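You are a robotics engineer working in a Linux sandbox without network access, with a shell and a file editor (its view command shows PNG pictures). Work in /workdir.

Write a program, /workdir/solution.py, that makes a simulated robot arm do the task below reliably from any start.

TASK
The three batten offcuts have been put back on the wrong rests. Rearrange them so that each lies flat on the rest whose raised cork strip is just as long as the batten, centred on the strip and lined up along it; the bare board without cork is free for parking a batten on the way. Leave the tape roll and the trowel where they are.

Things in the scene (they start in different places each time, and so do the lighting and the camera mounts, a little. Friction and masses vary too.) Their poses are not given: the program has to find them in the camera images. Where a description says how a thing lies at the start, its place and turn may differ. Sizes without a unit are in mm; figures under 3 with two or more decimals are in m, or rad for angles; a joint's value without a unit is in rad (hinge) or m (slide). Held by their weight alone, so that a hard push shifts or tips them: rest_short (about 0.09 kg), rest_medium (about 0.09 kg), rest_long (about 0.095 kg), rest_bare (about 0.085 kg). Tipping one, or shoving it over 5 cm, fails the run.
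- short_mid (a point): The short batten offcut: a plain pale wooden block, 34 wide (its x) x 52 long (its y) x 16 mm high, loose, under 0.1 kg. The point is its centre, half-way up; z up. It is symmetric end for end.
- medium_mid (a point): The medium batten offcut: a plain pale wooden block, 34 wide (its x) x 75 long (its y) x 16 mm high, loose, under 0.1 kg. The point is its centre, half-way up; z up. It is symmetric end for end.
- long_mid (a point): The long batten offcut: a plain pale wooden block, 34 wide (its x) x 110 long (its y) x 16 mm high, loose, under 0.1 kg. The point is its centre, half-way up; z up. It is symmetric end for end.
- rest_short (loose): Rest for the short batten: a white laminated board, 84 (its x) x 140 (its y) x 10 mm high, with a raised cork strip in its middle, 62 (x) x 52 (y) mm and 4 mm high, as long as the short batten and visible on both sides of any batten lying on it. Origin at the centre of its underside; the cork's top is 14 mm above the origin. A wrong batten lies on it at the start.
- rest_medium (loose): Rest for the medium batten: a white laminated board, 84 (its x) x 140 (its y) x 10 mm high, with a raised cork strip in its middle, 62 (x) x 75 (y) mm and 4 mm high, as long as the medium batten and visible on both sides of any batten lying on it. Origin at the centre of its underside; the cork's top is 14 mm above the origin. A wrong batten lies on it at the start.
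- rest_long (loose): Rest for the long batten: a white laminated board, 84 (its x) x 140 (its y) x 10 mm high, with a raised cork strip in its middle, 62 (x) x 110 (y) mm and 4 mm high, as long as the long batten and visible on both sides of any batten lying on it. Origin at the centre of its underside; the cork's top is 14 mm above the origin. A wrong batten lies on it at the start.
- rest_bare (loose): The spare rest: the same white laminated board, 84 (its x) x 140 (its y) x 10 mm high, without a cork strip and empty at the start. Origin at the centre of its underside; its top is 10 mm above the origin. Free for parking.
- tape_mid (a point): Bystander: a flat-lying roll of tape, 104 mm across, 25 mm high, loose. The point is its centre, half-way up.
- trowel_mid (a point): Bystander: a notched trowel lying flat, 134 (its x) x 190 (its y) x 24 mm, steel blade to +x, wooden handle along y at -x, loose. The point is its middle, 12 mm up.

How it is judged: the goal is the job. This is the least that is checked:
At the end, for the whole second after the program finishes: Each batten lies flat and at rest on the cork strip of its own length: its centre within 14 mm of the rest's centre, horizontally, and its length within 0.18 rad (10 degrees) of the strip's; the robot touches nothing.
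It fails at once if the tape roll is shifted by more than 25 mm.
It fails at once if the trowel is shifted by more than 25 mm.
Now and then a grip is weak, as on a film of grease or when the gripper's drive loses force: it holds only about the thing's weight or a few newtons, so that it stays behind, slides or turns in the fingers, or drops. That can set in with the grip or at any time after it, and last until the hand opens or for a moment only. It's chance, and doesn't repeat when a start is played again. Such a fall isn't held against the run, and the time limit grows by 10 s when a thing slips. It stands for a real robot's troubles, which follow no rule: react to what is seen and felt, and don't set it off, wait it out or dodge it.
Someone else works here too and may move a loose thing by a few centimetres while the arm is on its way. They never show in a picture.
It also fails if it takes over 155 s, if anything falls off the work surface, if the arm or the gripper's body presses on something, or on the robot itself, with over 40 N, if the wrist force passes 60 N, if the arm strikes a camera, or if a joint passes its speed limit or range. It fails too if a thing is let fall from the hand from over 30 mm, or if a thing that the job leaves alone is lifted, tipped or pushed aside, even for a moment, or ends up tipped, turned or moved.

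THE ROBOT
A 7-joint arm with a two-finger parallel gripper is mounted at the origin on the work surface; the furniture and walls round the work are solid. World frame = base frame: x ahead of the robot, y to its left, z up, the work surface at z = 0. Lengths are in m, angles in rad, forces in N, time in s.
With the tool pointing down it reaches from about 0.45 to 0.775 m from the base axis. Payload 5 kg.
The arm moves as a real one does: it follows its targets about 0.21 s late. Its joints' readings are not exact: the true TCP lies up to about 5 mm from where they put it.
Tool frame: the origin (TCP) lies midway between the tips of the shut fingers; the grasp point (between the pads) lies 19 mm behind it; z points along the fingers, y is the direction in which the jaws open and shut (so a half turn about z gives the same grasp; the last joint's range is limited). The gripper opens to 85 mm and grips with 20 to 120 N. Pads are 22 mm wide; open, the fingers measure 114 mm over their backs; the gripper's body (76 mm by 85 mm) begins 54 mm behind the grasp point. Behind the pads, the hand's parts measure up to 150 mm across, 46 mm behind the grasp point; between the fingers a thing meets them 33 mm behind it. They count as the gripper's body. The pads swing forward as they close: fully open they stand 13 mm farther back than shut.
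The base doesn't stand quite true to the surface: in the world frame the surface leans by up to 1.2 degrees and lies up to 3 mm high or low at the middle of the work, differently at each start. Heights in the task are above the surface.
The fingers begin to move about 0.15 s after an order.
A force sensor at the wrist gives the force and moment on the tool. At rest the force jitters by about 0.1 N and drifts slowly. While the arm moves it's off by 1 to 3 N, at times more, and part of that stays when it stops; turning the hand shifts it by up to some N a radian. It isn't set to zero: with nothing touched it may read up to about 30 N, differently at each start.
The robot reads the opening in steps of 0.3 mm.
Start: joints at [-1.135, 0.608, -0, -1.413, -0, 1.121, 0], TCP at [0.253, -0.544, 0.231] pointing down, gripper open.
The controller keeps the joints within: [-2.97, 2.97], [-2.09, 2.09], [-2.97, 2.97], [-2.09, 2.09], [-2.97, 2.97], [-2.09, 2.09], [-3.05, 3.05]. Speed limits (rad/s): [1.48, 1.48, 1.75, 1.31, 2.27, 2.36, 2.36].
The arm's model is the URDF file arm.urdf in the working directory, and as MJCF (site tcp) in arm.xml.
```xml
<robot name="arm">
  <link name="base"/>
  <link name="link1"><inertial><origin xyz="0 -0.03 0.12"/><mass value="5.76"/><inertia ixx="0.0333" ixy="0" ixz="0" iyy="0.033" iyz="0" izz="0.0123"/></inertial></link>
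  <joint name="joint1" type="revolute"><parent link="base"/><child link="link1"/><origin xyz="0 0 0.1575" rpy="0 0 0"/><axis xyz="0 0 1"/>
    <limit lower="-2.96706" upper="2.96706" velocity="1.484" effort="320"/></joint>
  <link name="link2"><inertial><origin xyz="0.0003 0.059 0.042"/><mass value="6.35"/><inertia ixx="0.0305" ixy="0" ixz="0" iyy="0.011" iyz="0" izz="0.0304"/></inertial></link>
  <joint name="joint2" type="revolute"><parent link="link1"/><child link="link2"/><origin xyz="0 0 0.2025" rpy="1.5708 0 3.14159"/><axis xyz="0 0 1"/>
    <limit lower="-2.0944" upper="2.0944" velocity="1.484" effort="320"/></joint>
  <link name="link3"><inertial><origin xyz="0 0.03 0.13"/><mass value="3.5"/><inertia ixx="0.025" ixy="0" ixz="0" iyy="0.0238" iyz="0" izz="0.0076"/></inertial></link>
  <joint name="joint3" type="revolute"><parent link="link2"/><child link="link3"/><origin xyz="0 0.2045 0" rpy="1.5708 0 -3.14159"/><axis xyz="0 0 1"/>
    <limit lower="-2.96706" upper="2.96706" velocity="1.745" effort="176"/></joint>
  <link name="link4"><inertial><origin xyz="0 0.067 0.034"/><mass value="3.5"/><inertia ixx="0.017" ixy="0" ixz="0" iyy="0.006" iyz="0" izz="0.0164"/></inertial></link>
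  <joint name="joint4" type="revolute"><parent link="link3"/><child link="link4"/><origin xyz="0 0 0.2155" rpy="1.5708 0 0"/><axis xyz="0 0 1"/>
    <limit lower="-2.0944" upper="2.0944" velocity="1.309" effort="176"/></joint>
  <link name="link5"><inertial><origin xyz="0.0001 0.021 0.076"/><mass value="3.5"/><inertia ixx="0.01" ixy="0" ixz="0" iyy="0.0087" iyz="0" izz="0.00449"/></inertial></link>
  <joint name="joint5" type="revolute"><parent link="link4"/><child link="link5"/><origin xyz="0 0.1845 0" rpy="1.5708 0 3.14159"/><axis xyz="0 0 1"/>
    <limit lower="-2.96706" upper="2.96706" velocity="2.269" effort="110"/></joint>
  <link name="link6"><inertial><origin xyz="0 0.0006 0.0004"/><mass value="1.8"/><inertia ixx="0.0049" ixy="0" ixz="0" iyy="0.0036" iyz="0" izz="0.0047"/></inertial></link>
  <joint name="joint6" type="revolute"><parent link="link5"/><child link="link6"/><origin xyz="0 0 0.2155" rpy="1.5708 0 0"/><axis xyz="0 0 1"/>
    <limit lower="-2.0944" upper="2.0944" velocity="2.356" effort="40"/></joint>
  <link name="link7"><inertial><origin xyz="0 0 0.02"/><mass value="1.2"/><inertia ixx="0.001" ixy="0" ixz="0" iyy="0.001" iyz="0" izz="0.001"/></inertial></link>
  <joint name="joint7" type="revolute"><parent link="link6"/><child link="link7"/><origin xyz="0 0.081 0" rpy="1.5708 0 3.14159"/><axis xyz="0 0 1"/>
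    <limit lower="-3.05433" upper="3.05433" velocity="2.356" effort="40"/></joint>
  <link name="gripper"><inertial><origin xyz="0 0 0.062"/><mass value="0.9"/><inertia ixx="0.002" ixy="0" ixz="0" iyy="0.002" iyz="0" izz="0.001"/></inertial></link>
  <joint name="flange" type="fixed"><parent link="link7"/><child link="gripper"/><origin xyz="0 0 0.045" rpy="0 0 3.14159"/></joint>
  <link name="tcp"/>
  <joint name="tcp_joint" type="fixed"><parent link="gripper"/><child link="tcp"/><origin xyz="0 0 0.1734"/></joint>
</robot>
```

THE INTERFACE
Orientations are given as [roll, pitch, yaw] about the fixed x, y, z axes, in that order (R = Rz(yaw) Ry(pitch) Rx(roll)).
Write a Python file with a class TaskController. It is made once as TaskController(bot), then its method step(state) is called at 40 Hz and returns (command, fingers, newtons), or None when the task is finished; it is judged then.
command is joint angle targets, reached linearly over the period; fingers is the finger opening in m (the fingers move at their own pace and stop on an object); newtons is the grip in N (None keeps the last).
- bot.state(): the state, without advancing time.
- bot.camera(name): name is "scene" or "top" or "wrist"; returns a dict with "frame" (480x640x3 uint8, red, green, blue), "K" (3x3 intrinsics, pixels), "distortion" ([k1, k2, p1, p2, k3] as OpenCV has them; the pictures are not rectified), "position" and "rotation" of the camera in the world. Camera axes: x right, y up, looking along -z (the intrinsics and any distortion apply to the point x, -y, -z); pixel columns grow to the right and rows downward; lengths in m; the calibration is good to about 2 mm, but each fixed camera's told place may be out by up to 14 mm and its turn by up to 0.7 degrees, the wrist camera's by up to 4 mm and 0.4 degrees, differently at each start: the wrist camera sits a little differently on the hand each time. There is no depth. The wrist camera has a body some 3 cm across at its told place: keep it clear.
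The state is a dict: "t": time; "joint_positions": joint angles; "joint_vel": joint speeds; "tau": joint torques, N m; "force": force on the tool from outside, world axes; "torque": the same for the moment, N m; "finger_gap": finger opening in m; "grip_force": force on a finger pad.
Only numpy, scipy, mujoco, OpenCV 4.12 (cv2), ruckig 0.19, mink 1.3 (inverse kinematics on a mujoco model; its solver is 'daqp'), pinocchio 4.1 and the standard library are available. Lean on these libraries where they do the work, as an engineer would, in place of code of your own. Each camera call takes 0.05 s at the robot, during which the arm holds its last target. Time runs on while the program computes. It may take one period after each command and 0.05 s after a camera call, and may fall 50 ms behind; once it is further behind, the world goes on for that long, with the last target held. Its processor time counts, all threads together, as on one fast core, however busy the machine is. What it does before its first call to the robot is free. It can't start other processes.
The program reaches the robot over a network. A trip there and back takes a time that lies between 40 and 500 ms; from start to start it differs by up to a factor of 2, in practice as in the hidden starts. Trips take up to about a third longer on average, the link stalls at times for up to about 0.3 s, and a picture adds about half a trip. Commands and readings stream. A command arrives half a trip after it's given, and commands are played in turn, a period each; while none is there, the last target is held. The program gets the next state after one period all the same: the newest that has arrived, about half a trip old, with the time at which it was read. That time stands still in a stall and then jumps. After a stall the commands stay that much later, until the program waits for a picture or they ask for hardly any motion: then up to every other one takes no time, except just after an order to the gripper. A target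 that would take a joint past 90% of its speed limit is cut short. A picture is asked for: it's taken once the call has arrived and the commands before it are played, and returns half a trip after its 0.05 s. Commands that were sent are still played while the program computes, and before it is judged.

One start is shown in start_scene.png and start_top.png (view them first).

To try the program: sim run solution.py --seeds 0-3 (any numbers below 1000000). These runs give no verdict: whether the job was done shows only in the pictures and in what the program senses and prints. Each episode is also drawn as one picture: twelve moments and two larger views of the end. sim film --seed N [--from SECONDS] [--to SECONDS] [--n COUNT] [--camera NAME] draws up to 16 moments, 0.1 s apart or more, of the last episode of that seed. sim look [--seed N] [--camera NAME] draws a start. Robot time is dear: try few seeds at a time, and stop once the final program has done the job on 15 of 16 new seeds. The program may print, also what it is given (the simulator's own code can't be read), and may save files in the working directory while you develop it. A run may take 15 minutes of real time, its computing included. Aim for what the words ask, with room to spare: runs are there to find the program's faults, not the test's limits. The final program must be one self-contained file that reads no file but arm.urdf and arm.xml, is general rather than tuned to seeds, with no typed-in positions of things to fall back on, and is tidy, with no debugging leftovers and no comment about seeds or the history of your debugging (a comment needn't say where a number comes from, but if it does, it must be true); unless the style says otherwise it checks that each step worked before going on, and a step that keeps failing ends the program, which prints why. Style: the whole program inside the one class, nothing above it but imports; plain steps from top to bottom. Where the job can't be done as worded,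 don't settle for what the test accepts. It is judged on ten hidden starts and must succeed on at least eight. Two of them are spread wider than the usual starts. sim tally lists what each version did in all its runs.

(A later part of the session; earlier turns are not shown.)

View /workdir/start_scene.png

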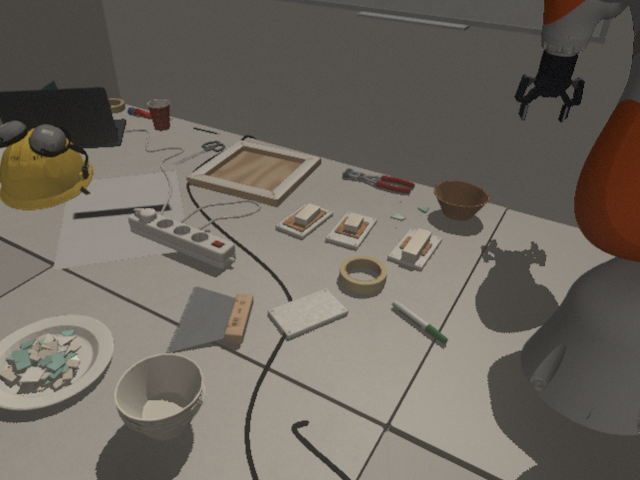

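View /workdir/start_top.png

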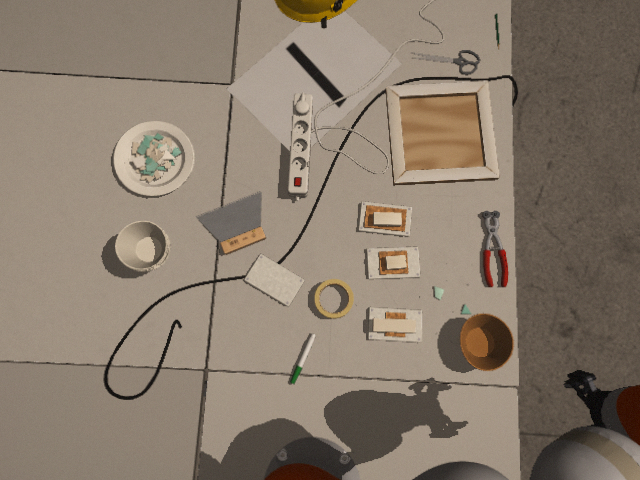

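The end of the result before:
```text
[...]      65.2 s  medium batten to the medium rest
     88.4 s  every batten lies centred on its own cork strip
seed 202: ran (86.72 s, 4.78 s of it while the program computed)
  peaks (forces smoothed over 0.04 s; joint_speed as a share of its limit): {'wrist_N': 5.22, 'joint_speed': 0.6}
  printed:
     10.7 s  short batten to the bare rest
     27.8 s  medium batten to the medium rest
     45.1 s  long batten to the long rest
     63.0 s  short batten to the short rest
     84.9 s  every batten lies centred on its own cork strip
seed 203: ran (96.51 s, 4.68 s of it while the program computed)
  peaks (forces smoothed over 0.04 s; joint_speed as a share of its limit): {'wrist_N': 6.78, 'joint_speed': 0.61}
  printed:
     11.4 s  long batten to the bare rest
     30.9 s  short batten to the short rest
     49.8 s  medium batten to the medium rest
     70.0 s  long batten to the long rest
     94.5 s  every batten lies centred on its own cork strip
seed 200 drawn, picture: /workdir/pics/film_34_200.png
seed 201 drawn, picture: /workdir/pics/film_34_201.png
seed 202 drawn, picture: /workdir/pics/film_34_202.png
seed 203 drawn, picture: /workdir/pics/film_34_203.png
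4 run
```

```bash
cd /workdir; sim run solution.py --seeds 204-209 | grep -v drawn
```

```text
seed 204: ran (94.09 s, 4.77 s of it while the program computed)
  peaks (forces smoothed over 0.04 s; joint_speed as a share of its limit): {'wrist_N': 6.87, 'joint_speed': 0.6}
  printed:
     11.7 s  short batten to the bare rest
     31.0 s  medium batten to the medium rest
     49.4 s  long batten to the long rest
     68.1 s  short batten to the short rest
     91.9 s  every batten lies centred on its own cork strip
seed 205: ran (91.62 s, 4.68 s of it while the program computed)
  peaks (forces smoothed over 0.04 s; joint_speed as a share of its limit): {'wrist_N': 5.85, 'joint_speed': 0.6}
  printed:
     10.8 s  short batten to the bare rest
     29.6 s  medium batten to the medium rest
     48.7 s  long batten to the long rest
     66.8 s  short batten to the short rest
     89.8 s  every batten lies centred on its own cork strip
seed 206: ran (95.63 s, 4.68 s of it while the program computed)
  peaks (forces smoothed over 0.04 s; joint_speed as a share of its limit): {'wrist_N': 7.36, 'joint_speed': 0.61}
  printed:
     11.4 s  medium batten to the bare rest
     30.0 s  long batten to the long rest
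     49.2 s  short batten to the short rest
     69.3 s  medium batten to the medium rest
     93.6 s  every batten lies centred on its own cork strip
seed 207: ran (90.61 s, 4.96 s of it while the program computed)
  peaks (forces smoothed over 0.04 s; joint_speed as a share of its limit): {'wrist_N': 6.24, 'joint_speed': 0.6}
  printed:
     11.2 s  short batten to the bare rest
     28.7 s  medium batten to the medium rest
     46.9 s  long batten to the long rest
     65.2 s  short batten to the short rest
     88.7 s  every batten lies centred on its own cork strip
seed 208: ran (100.56 s, 4.77 s of it while the program computed)
  peaks (forces smoothed over 0.04 s; joint_speed as a share of its limit): {'wrist_N': 6.29, 'joint_speed': 0.6}
  printed:
     11.3 s  long batten to the bare rest
     29.4 s  short batten to the short rest
     37.2 s  it slipped out of the fingers as they rose
     54.6 s  medium batten to the medium rest
     73.5 s  long batten to the long rest
     98.6 s  every batten lies centred on its own cork strip
seed 209: ran (90.72 s, 4.61 s of it while the program computed)
  peaks (forces smoothed over 0.04 s; joint_speed as a share of its limit): {'wrist_N': 7.24, 'joint_speed': 0.61}
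  printed:
     11.0 s  medium batten to the bare rest
     28.9 s  long batten to the long rest
     47.2 s  short batten to the short rest
     66.4 s  medium batten to the medium rest
     88.9 s  every batten lies centred on its own cork strip
6 run
```

```bash
cd /workdir; sim run solution.py --seeds 210-215 | grep -v drawn
```

```text
seed 210: ran (88.39 s, 4.87 s of it while the program computed)
  peaks (forces smoothed over 0.04 s; joint_speed as a share of its limit): {'wrist_N': 6.7, 'joint_speed': 0.6}
  printed:
     10.8 s  long batten to the bare rest
     28.7 s  short batten to the short rest
     46.5 s  medium batten to the medium rest
     63.5 s  long batten to the long rest
     86.6 s  every batten lies centred on its own cork strip
seed 211: ran (99.21 s, 4.72 s of it while the program computed)
  peaks (forces smoothed over 0.04 s; joint_speed as a share of its limit): {'wrist_N': 6.29, 'joint_speed': 0.6}
  printed:
     12.0 s  short batten to the bare rest
     31.2 s  medium batten to the medium rest
     51.2 s  long batten to the long rest
     71.5 s  short batten to the short rest
     97.1 s  every batten lies centred on its own cork strip
seed 212: ran (93.24 s, 4.96 s of it while the program computed)
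  peaks (forces smoothed over 0.04 s; joint_speed as a share of its limit): {'wrist_N': 4.95, 'joint_speed': 0.6}
  printed:
     10.9 s  medium batten to the bare rest
     28.4 s  long batten to the long rest
     35.5 s  it slipped out of the fingers as they rose
     52.0 s  short batten to the short rest
     69.1 s  medium batten to the medium rest
     91.4 s  every batten lies centred on its own cork strip
seed 213: ran (92.45 s, 4.81 s of it while the program computed)
  peaks (forces smoothed over 0.04 s; joint_speed as a share of its limit): {'wrist_N': 19.5, 'joint_speed': 0.59}
  printed:
     10.8 s  medium batten to the bare rest
     29.1 s  long batten to the long rest
     47.6 s  short batten to the short rest
     67.7 s  medium batten to the medium rest
     79.2 s  it has shifted between the pads
     90.5 s  every batten lies centred on its own cork strip
seed 214: ran (93.26 s, 4.73 s of it while the program computed)
  peaks (forces smoothed over 0.04 s; joint_speed as a share of its limit): {'wrist_N': 7.55, 'joint_speed': 0.61}
  printed:
     11.2 s  medium batten to the bare rest
     30.6 s  long batten to the long rest
     48.8 s  short batten to the short rest
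     67.3 s  medium batten to the medium rest
     91.3 s  every batten lies centred on its own cork strip
seed 215: ran (86.67 s, 4.47 s of it while the program computed)
  peaks (forces smoothed over 0.04 s; joint_speed as a share of its limit): {'wrist_N': 6.82, 'joint_speed': 0.58}
  printed:
     10.3 s  medium batten to the bare rest
     19.2 s  it has shifted between the pads
     27.6 s  long batten to the long rest
     45.6 s  short batten to the short rest
     62.9 s  medium batten to the medium rest
     84.8 s  every batten lies centred on its own cork strip
6 run
```

```bash
cd /workdir; for s in $(seq 200 215); do sim film --seed $s --from 84 --n 2 --camera scene | tail -1; done > films.txt; head -2 films.txt; python3 - <<'E'
import cv2,glob,numpy as np
f=[l.split()[-1] for l in open('films.txt')]; print(cv2.imread(f[0]).shape)
A=[]
for s in range(200,216):
    im=cv2.imread(glob.glob(f'pics/film_*_{s}.png')[0]) if 0 else None
E
ls pics | tail -40 | tr '\n' ' '; sim tally | tail -8
```

```text
picture: /workdir/pics/part_0_200.png
picture: /workdir/pics/part_1_201.png
(450, 1200, 3)
look_21.png look_22.png look_23.png look_24.png look_25.png look_26.png look_27.png look_28.png look_29.png look_3.png look_30.png look_31.png look_32.png look_33.png look_34.png look_35.png look_36.png look_37.png look_4.png look_5.png look_6.png look_7.png look_8.png look_9.png part_0_200.png part_10_210.png part_11_211.png part_12_212.png part_13_213.png part_14_214.png part_15_215.png part_1_201.png part_2_202.png part_3_203.png part_4_204.png part_5_205.png part_6_206.png part_7_207.png part_8_208.png part_9_209.png version 3, dev.py: 3 runs, on seeds 5-7; peak wrist force 33 N, highest fall 0 mm, largest shift of a thing to be left alone 0 mm
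version 4, dev.py: 3 runs, on seeds 0-2; peak wrist force 61 N, highest fall 0 mm, largest shift of a thing to be left alone 0 mm
version 5, dev.py: 4 runs, on seeds 31-34; peak wrist force 16 N, highest fall 1 mm, largest shift of a thing to be left alone 0 mm
version 6, dev.py: 3 runs, on seeds 32,44,47; peak wrist force 16 N, highest fall 14 mm, largest shift of a thing to be left alone 0 mm
version 7, dev.py: 2 runs, on seeds 21,47; peak wrist force 24 N, highest fall 8 mm, largest shift of a thing to be left alone 6 mm
version 8, dev.py: 6 runs, on seeds 100-105; peak wrist force 8 N, highest fall 1 mm, largest shift of a thing to be left alone 0 mm
version 9, dev.py: 3 runs, on seeds 23-24,110; peak wrist force 31 N, highest fall 4 mm, largest shift of a thing to be left alone 0 mm
version 10, solution.py as it stands: 16 runs, on seeds 200-215; peak wrist force 20 N, highest fall 0 mm, largest shift of a thing to be left alone 0 mm
```

```bash
cd /workdir; python3 - <<'E'
import cv2,glob,numpy as np
A=[]
for s in range(200,216):
    im=cv2.imread(glob.glob(f'pics/part_*_{s}.png')[0])[:,600:]
    t=cv2.resize(im[150:340,200:450],None,fx=2,fy=2,interpolation=cv2.INTER_CUBIC); cv2.putText(t,str(s),(5,20),0,.7,(0,0,255),2); A.append(t)
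cv2.imwrite('m.png',np.vstack([np.hstack(A[i:i+4]) for i in range(0,16,4)]))
E
sim tally | head -3; awk 'length>120' solution.py; grep -n "print(\|seed" solution.py
```

View /workdir/m.png

```text
version 1, probe.py: 3 runs, on seeds 4-6; peak wrist force 5 N, highest fall 0 mm, largest shift of a thing to be left alone 0 mm
version 2, dev.py: 3 runs, on seeds 5-7; peak wrist force 61 N, highest fall 0 mm, largest shift of a thing to be left alone 0 mm
version 3, dev.py: 3 runs, on seeds 5-7; peak wrist force 33 N, highest fall 0 mm, largest shift of a thing to be left alone 0 mm
72:        print(f"{self.state['t']:5.1f} s  {text}")
```

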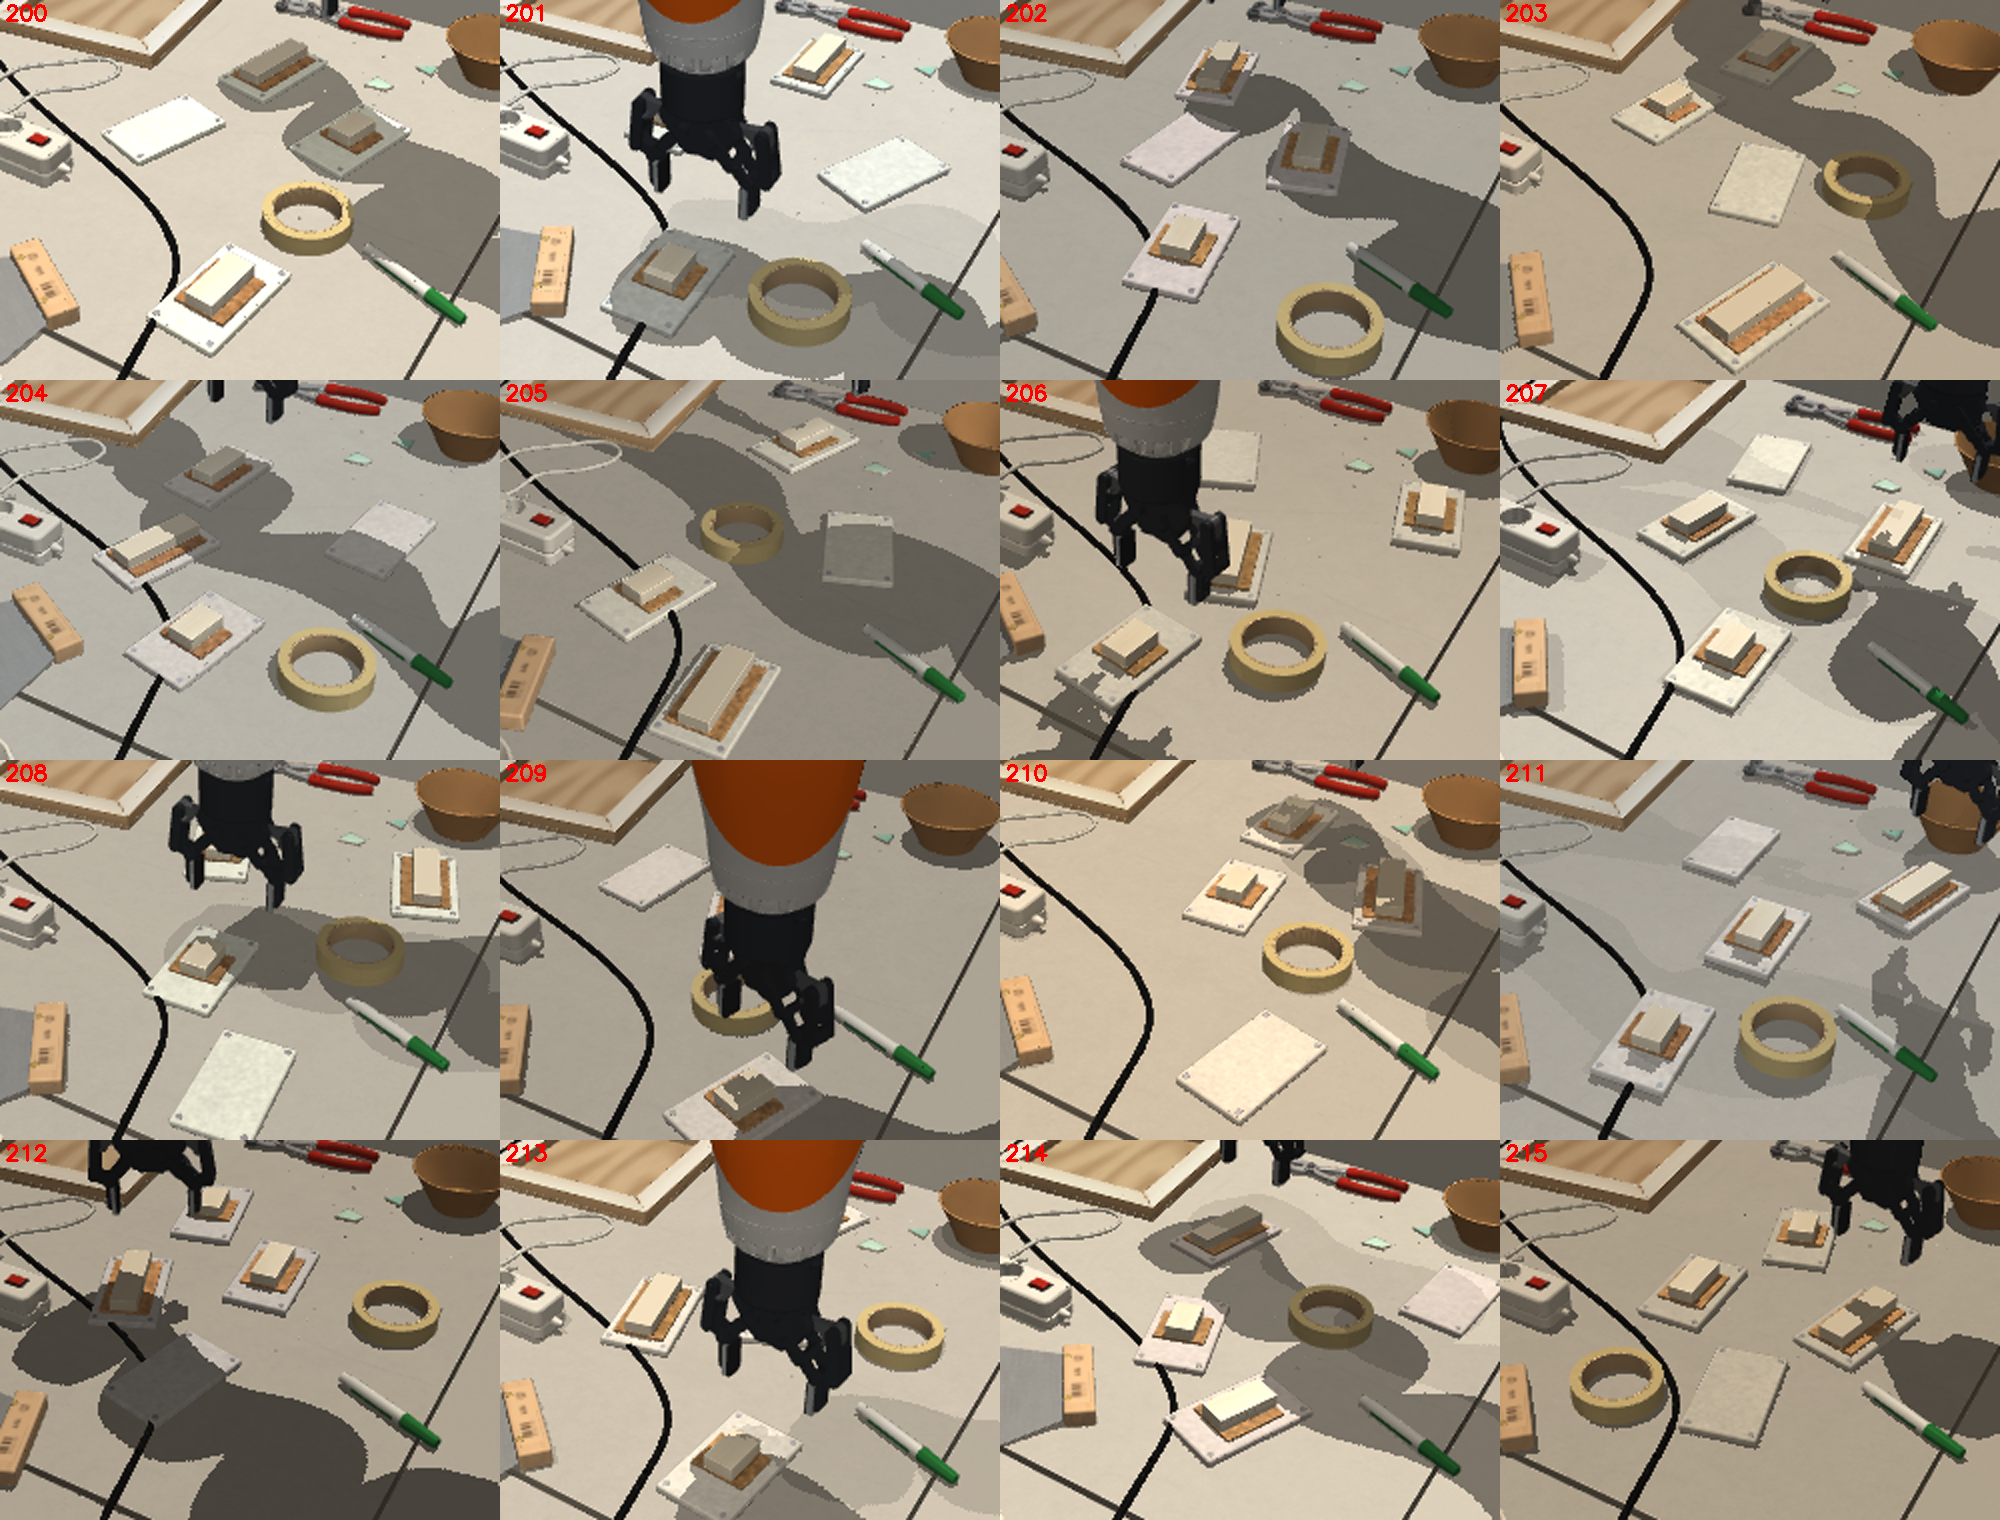

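```bash
cd /workdir; for a in "201 82" "208 92" "209 82" "213 84"; do set -- $a; sim film --seed $1 --from $2 --n 4 --camera top | tail -1; done > films.txt; python3 - <<'E'
import cv2,numpy as np
rows=[]
for l in open('films.txt'):
    im=cv2.imread(l.split()[-1]); h,w=im.shape[:2]
    T=[im[y:y+450,x:x+600] for y in range(0,h,450) for x in range(0,w,600)][:4]
    rows.append(np.hstack([cv2.resize(t[150:350,180:430],None,fx=2,fy=2,interpolation=cv2.INTER_CUBIC) for t in T]))
cv2.imwrite('/tmp/m.png',np.vstack(rows))
E
mkdir -p /tmp/scratch; mv t[0-9]*.py tr.py ov.py mv.py ev.py ed.py v.py dev.py devtail.py probe.py drop*.txt films.txt m.png m2.png data __pycache__ /tmp/scratch/; ls
```

View /tmp/m.png

```text
arm.urdf
arm.xml
pics
solution.py
start_scene.png
start_top.png
mv: cannot stat '__pycache__': No such file or directory
```

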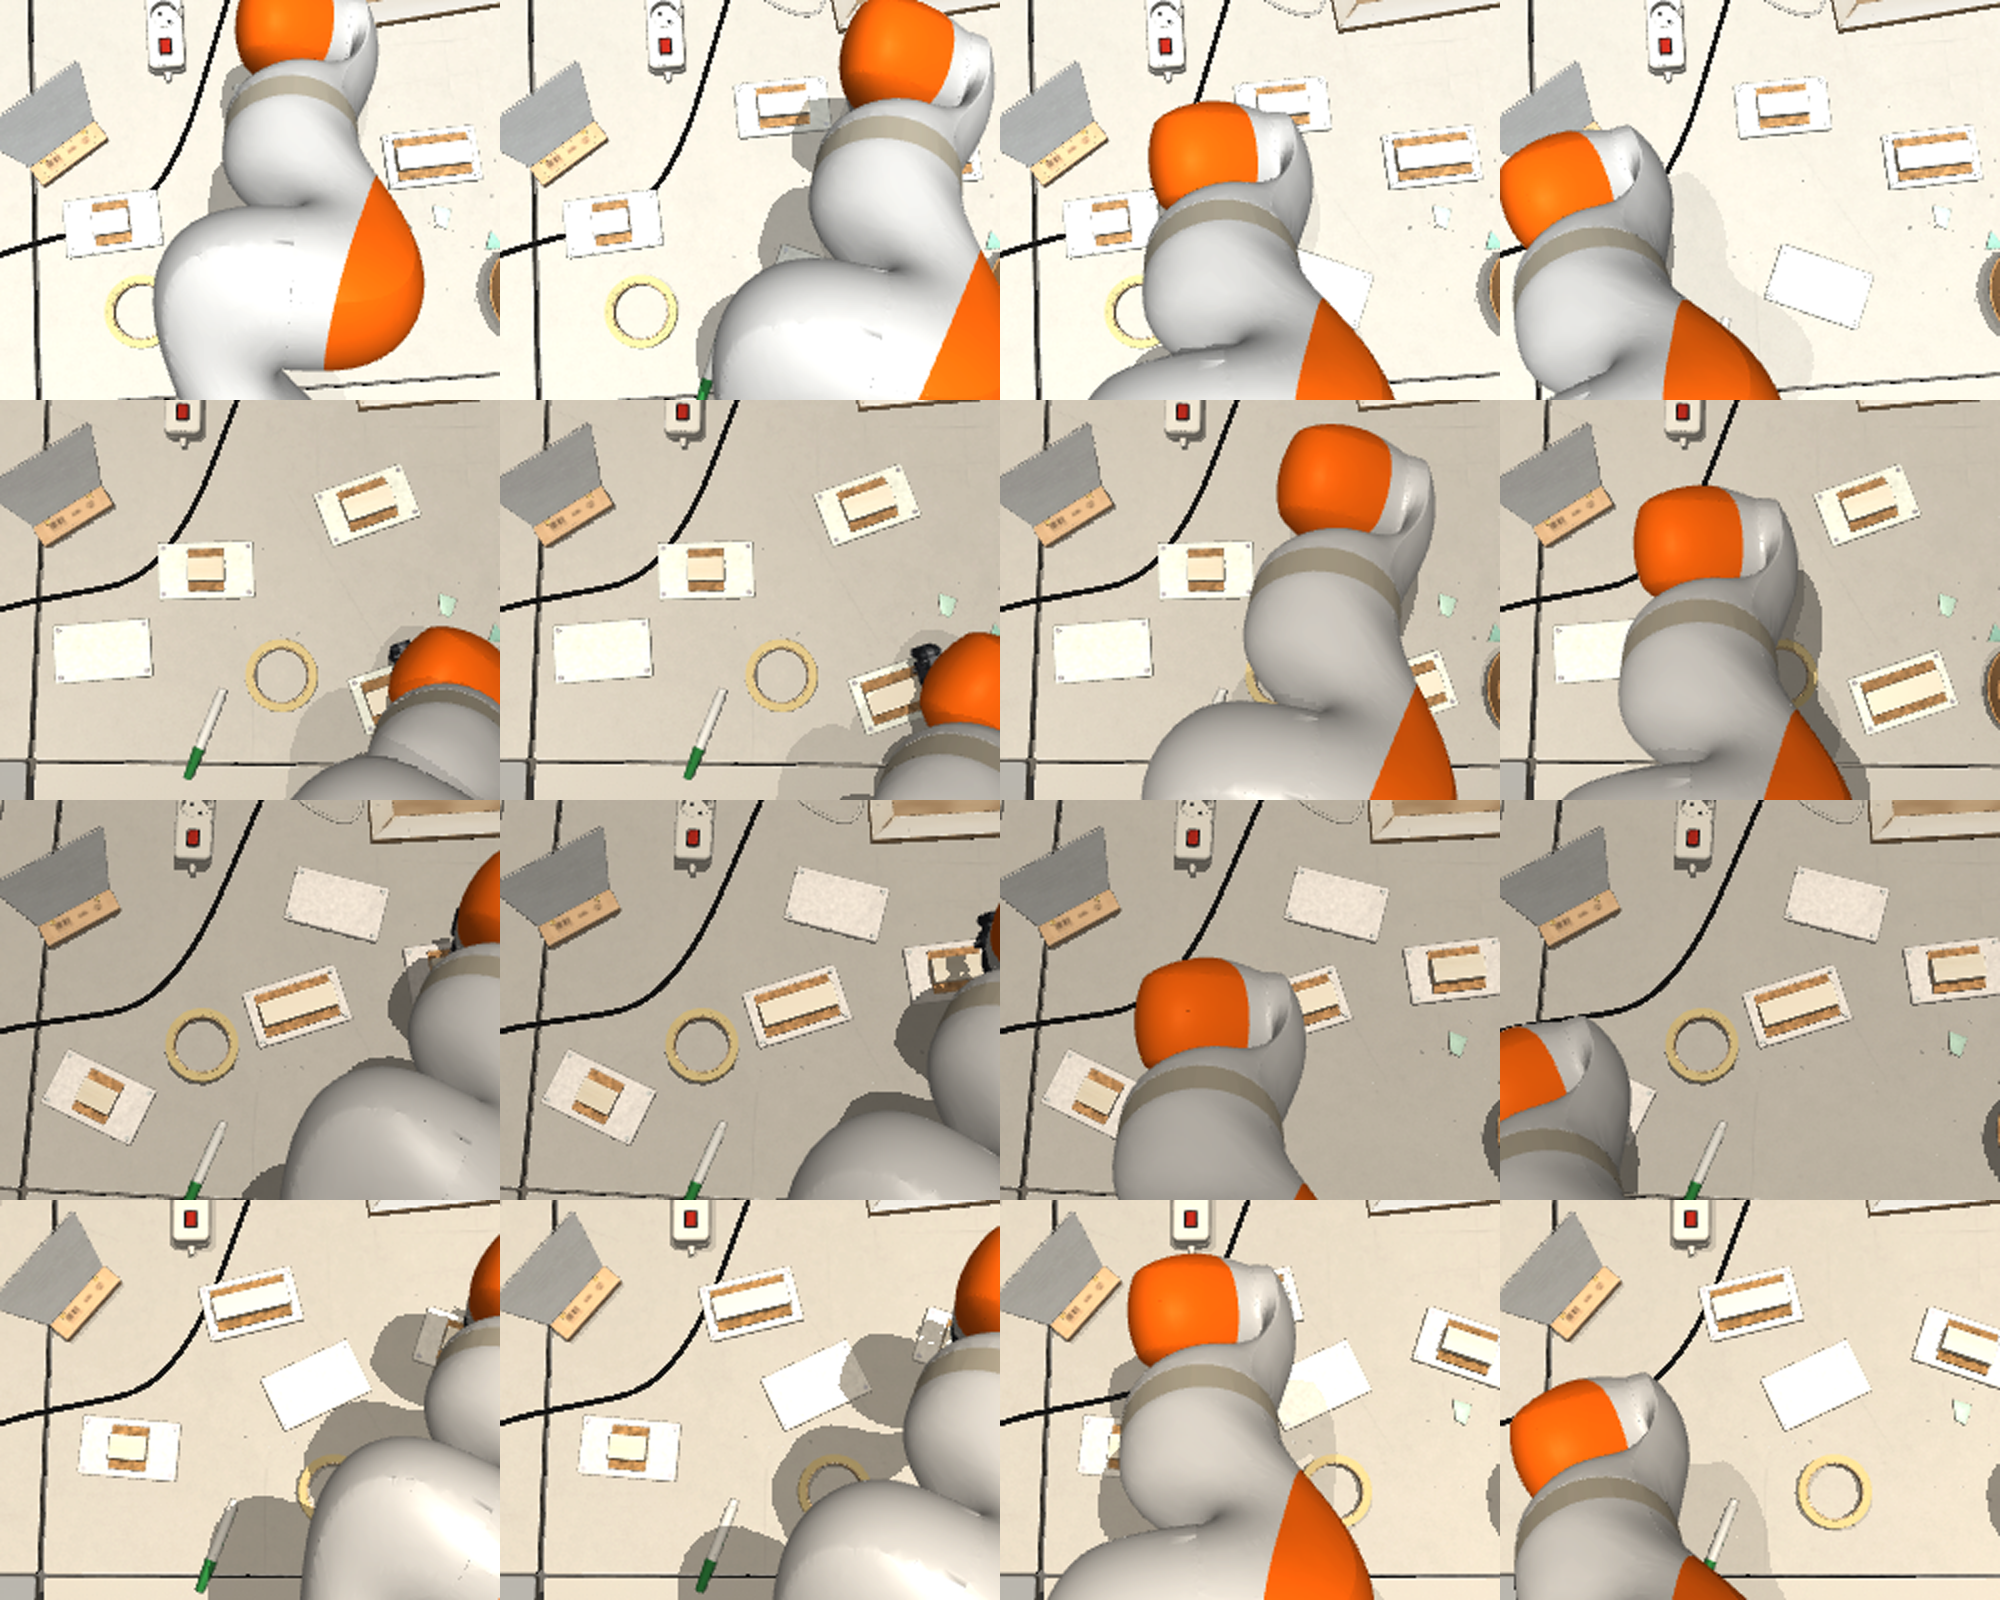

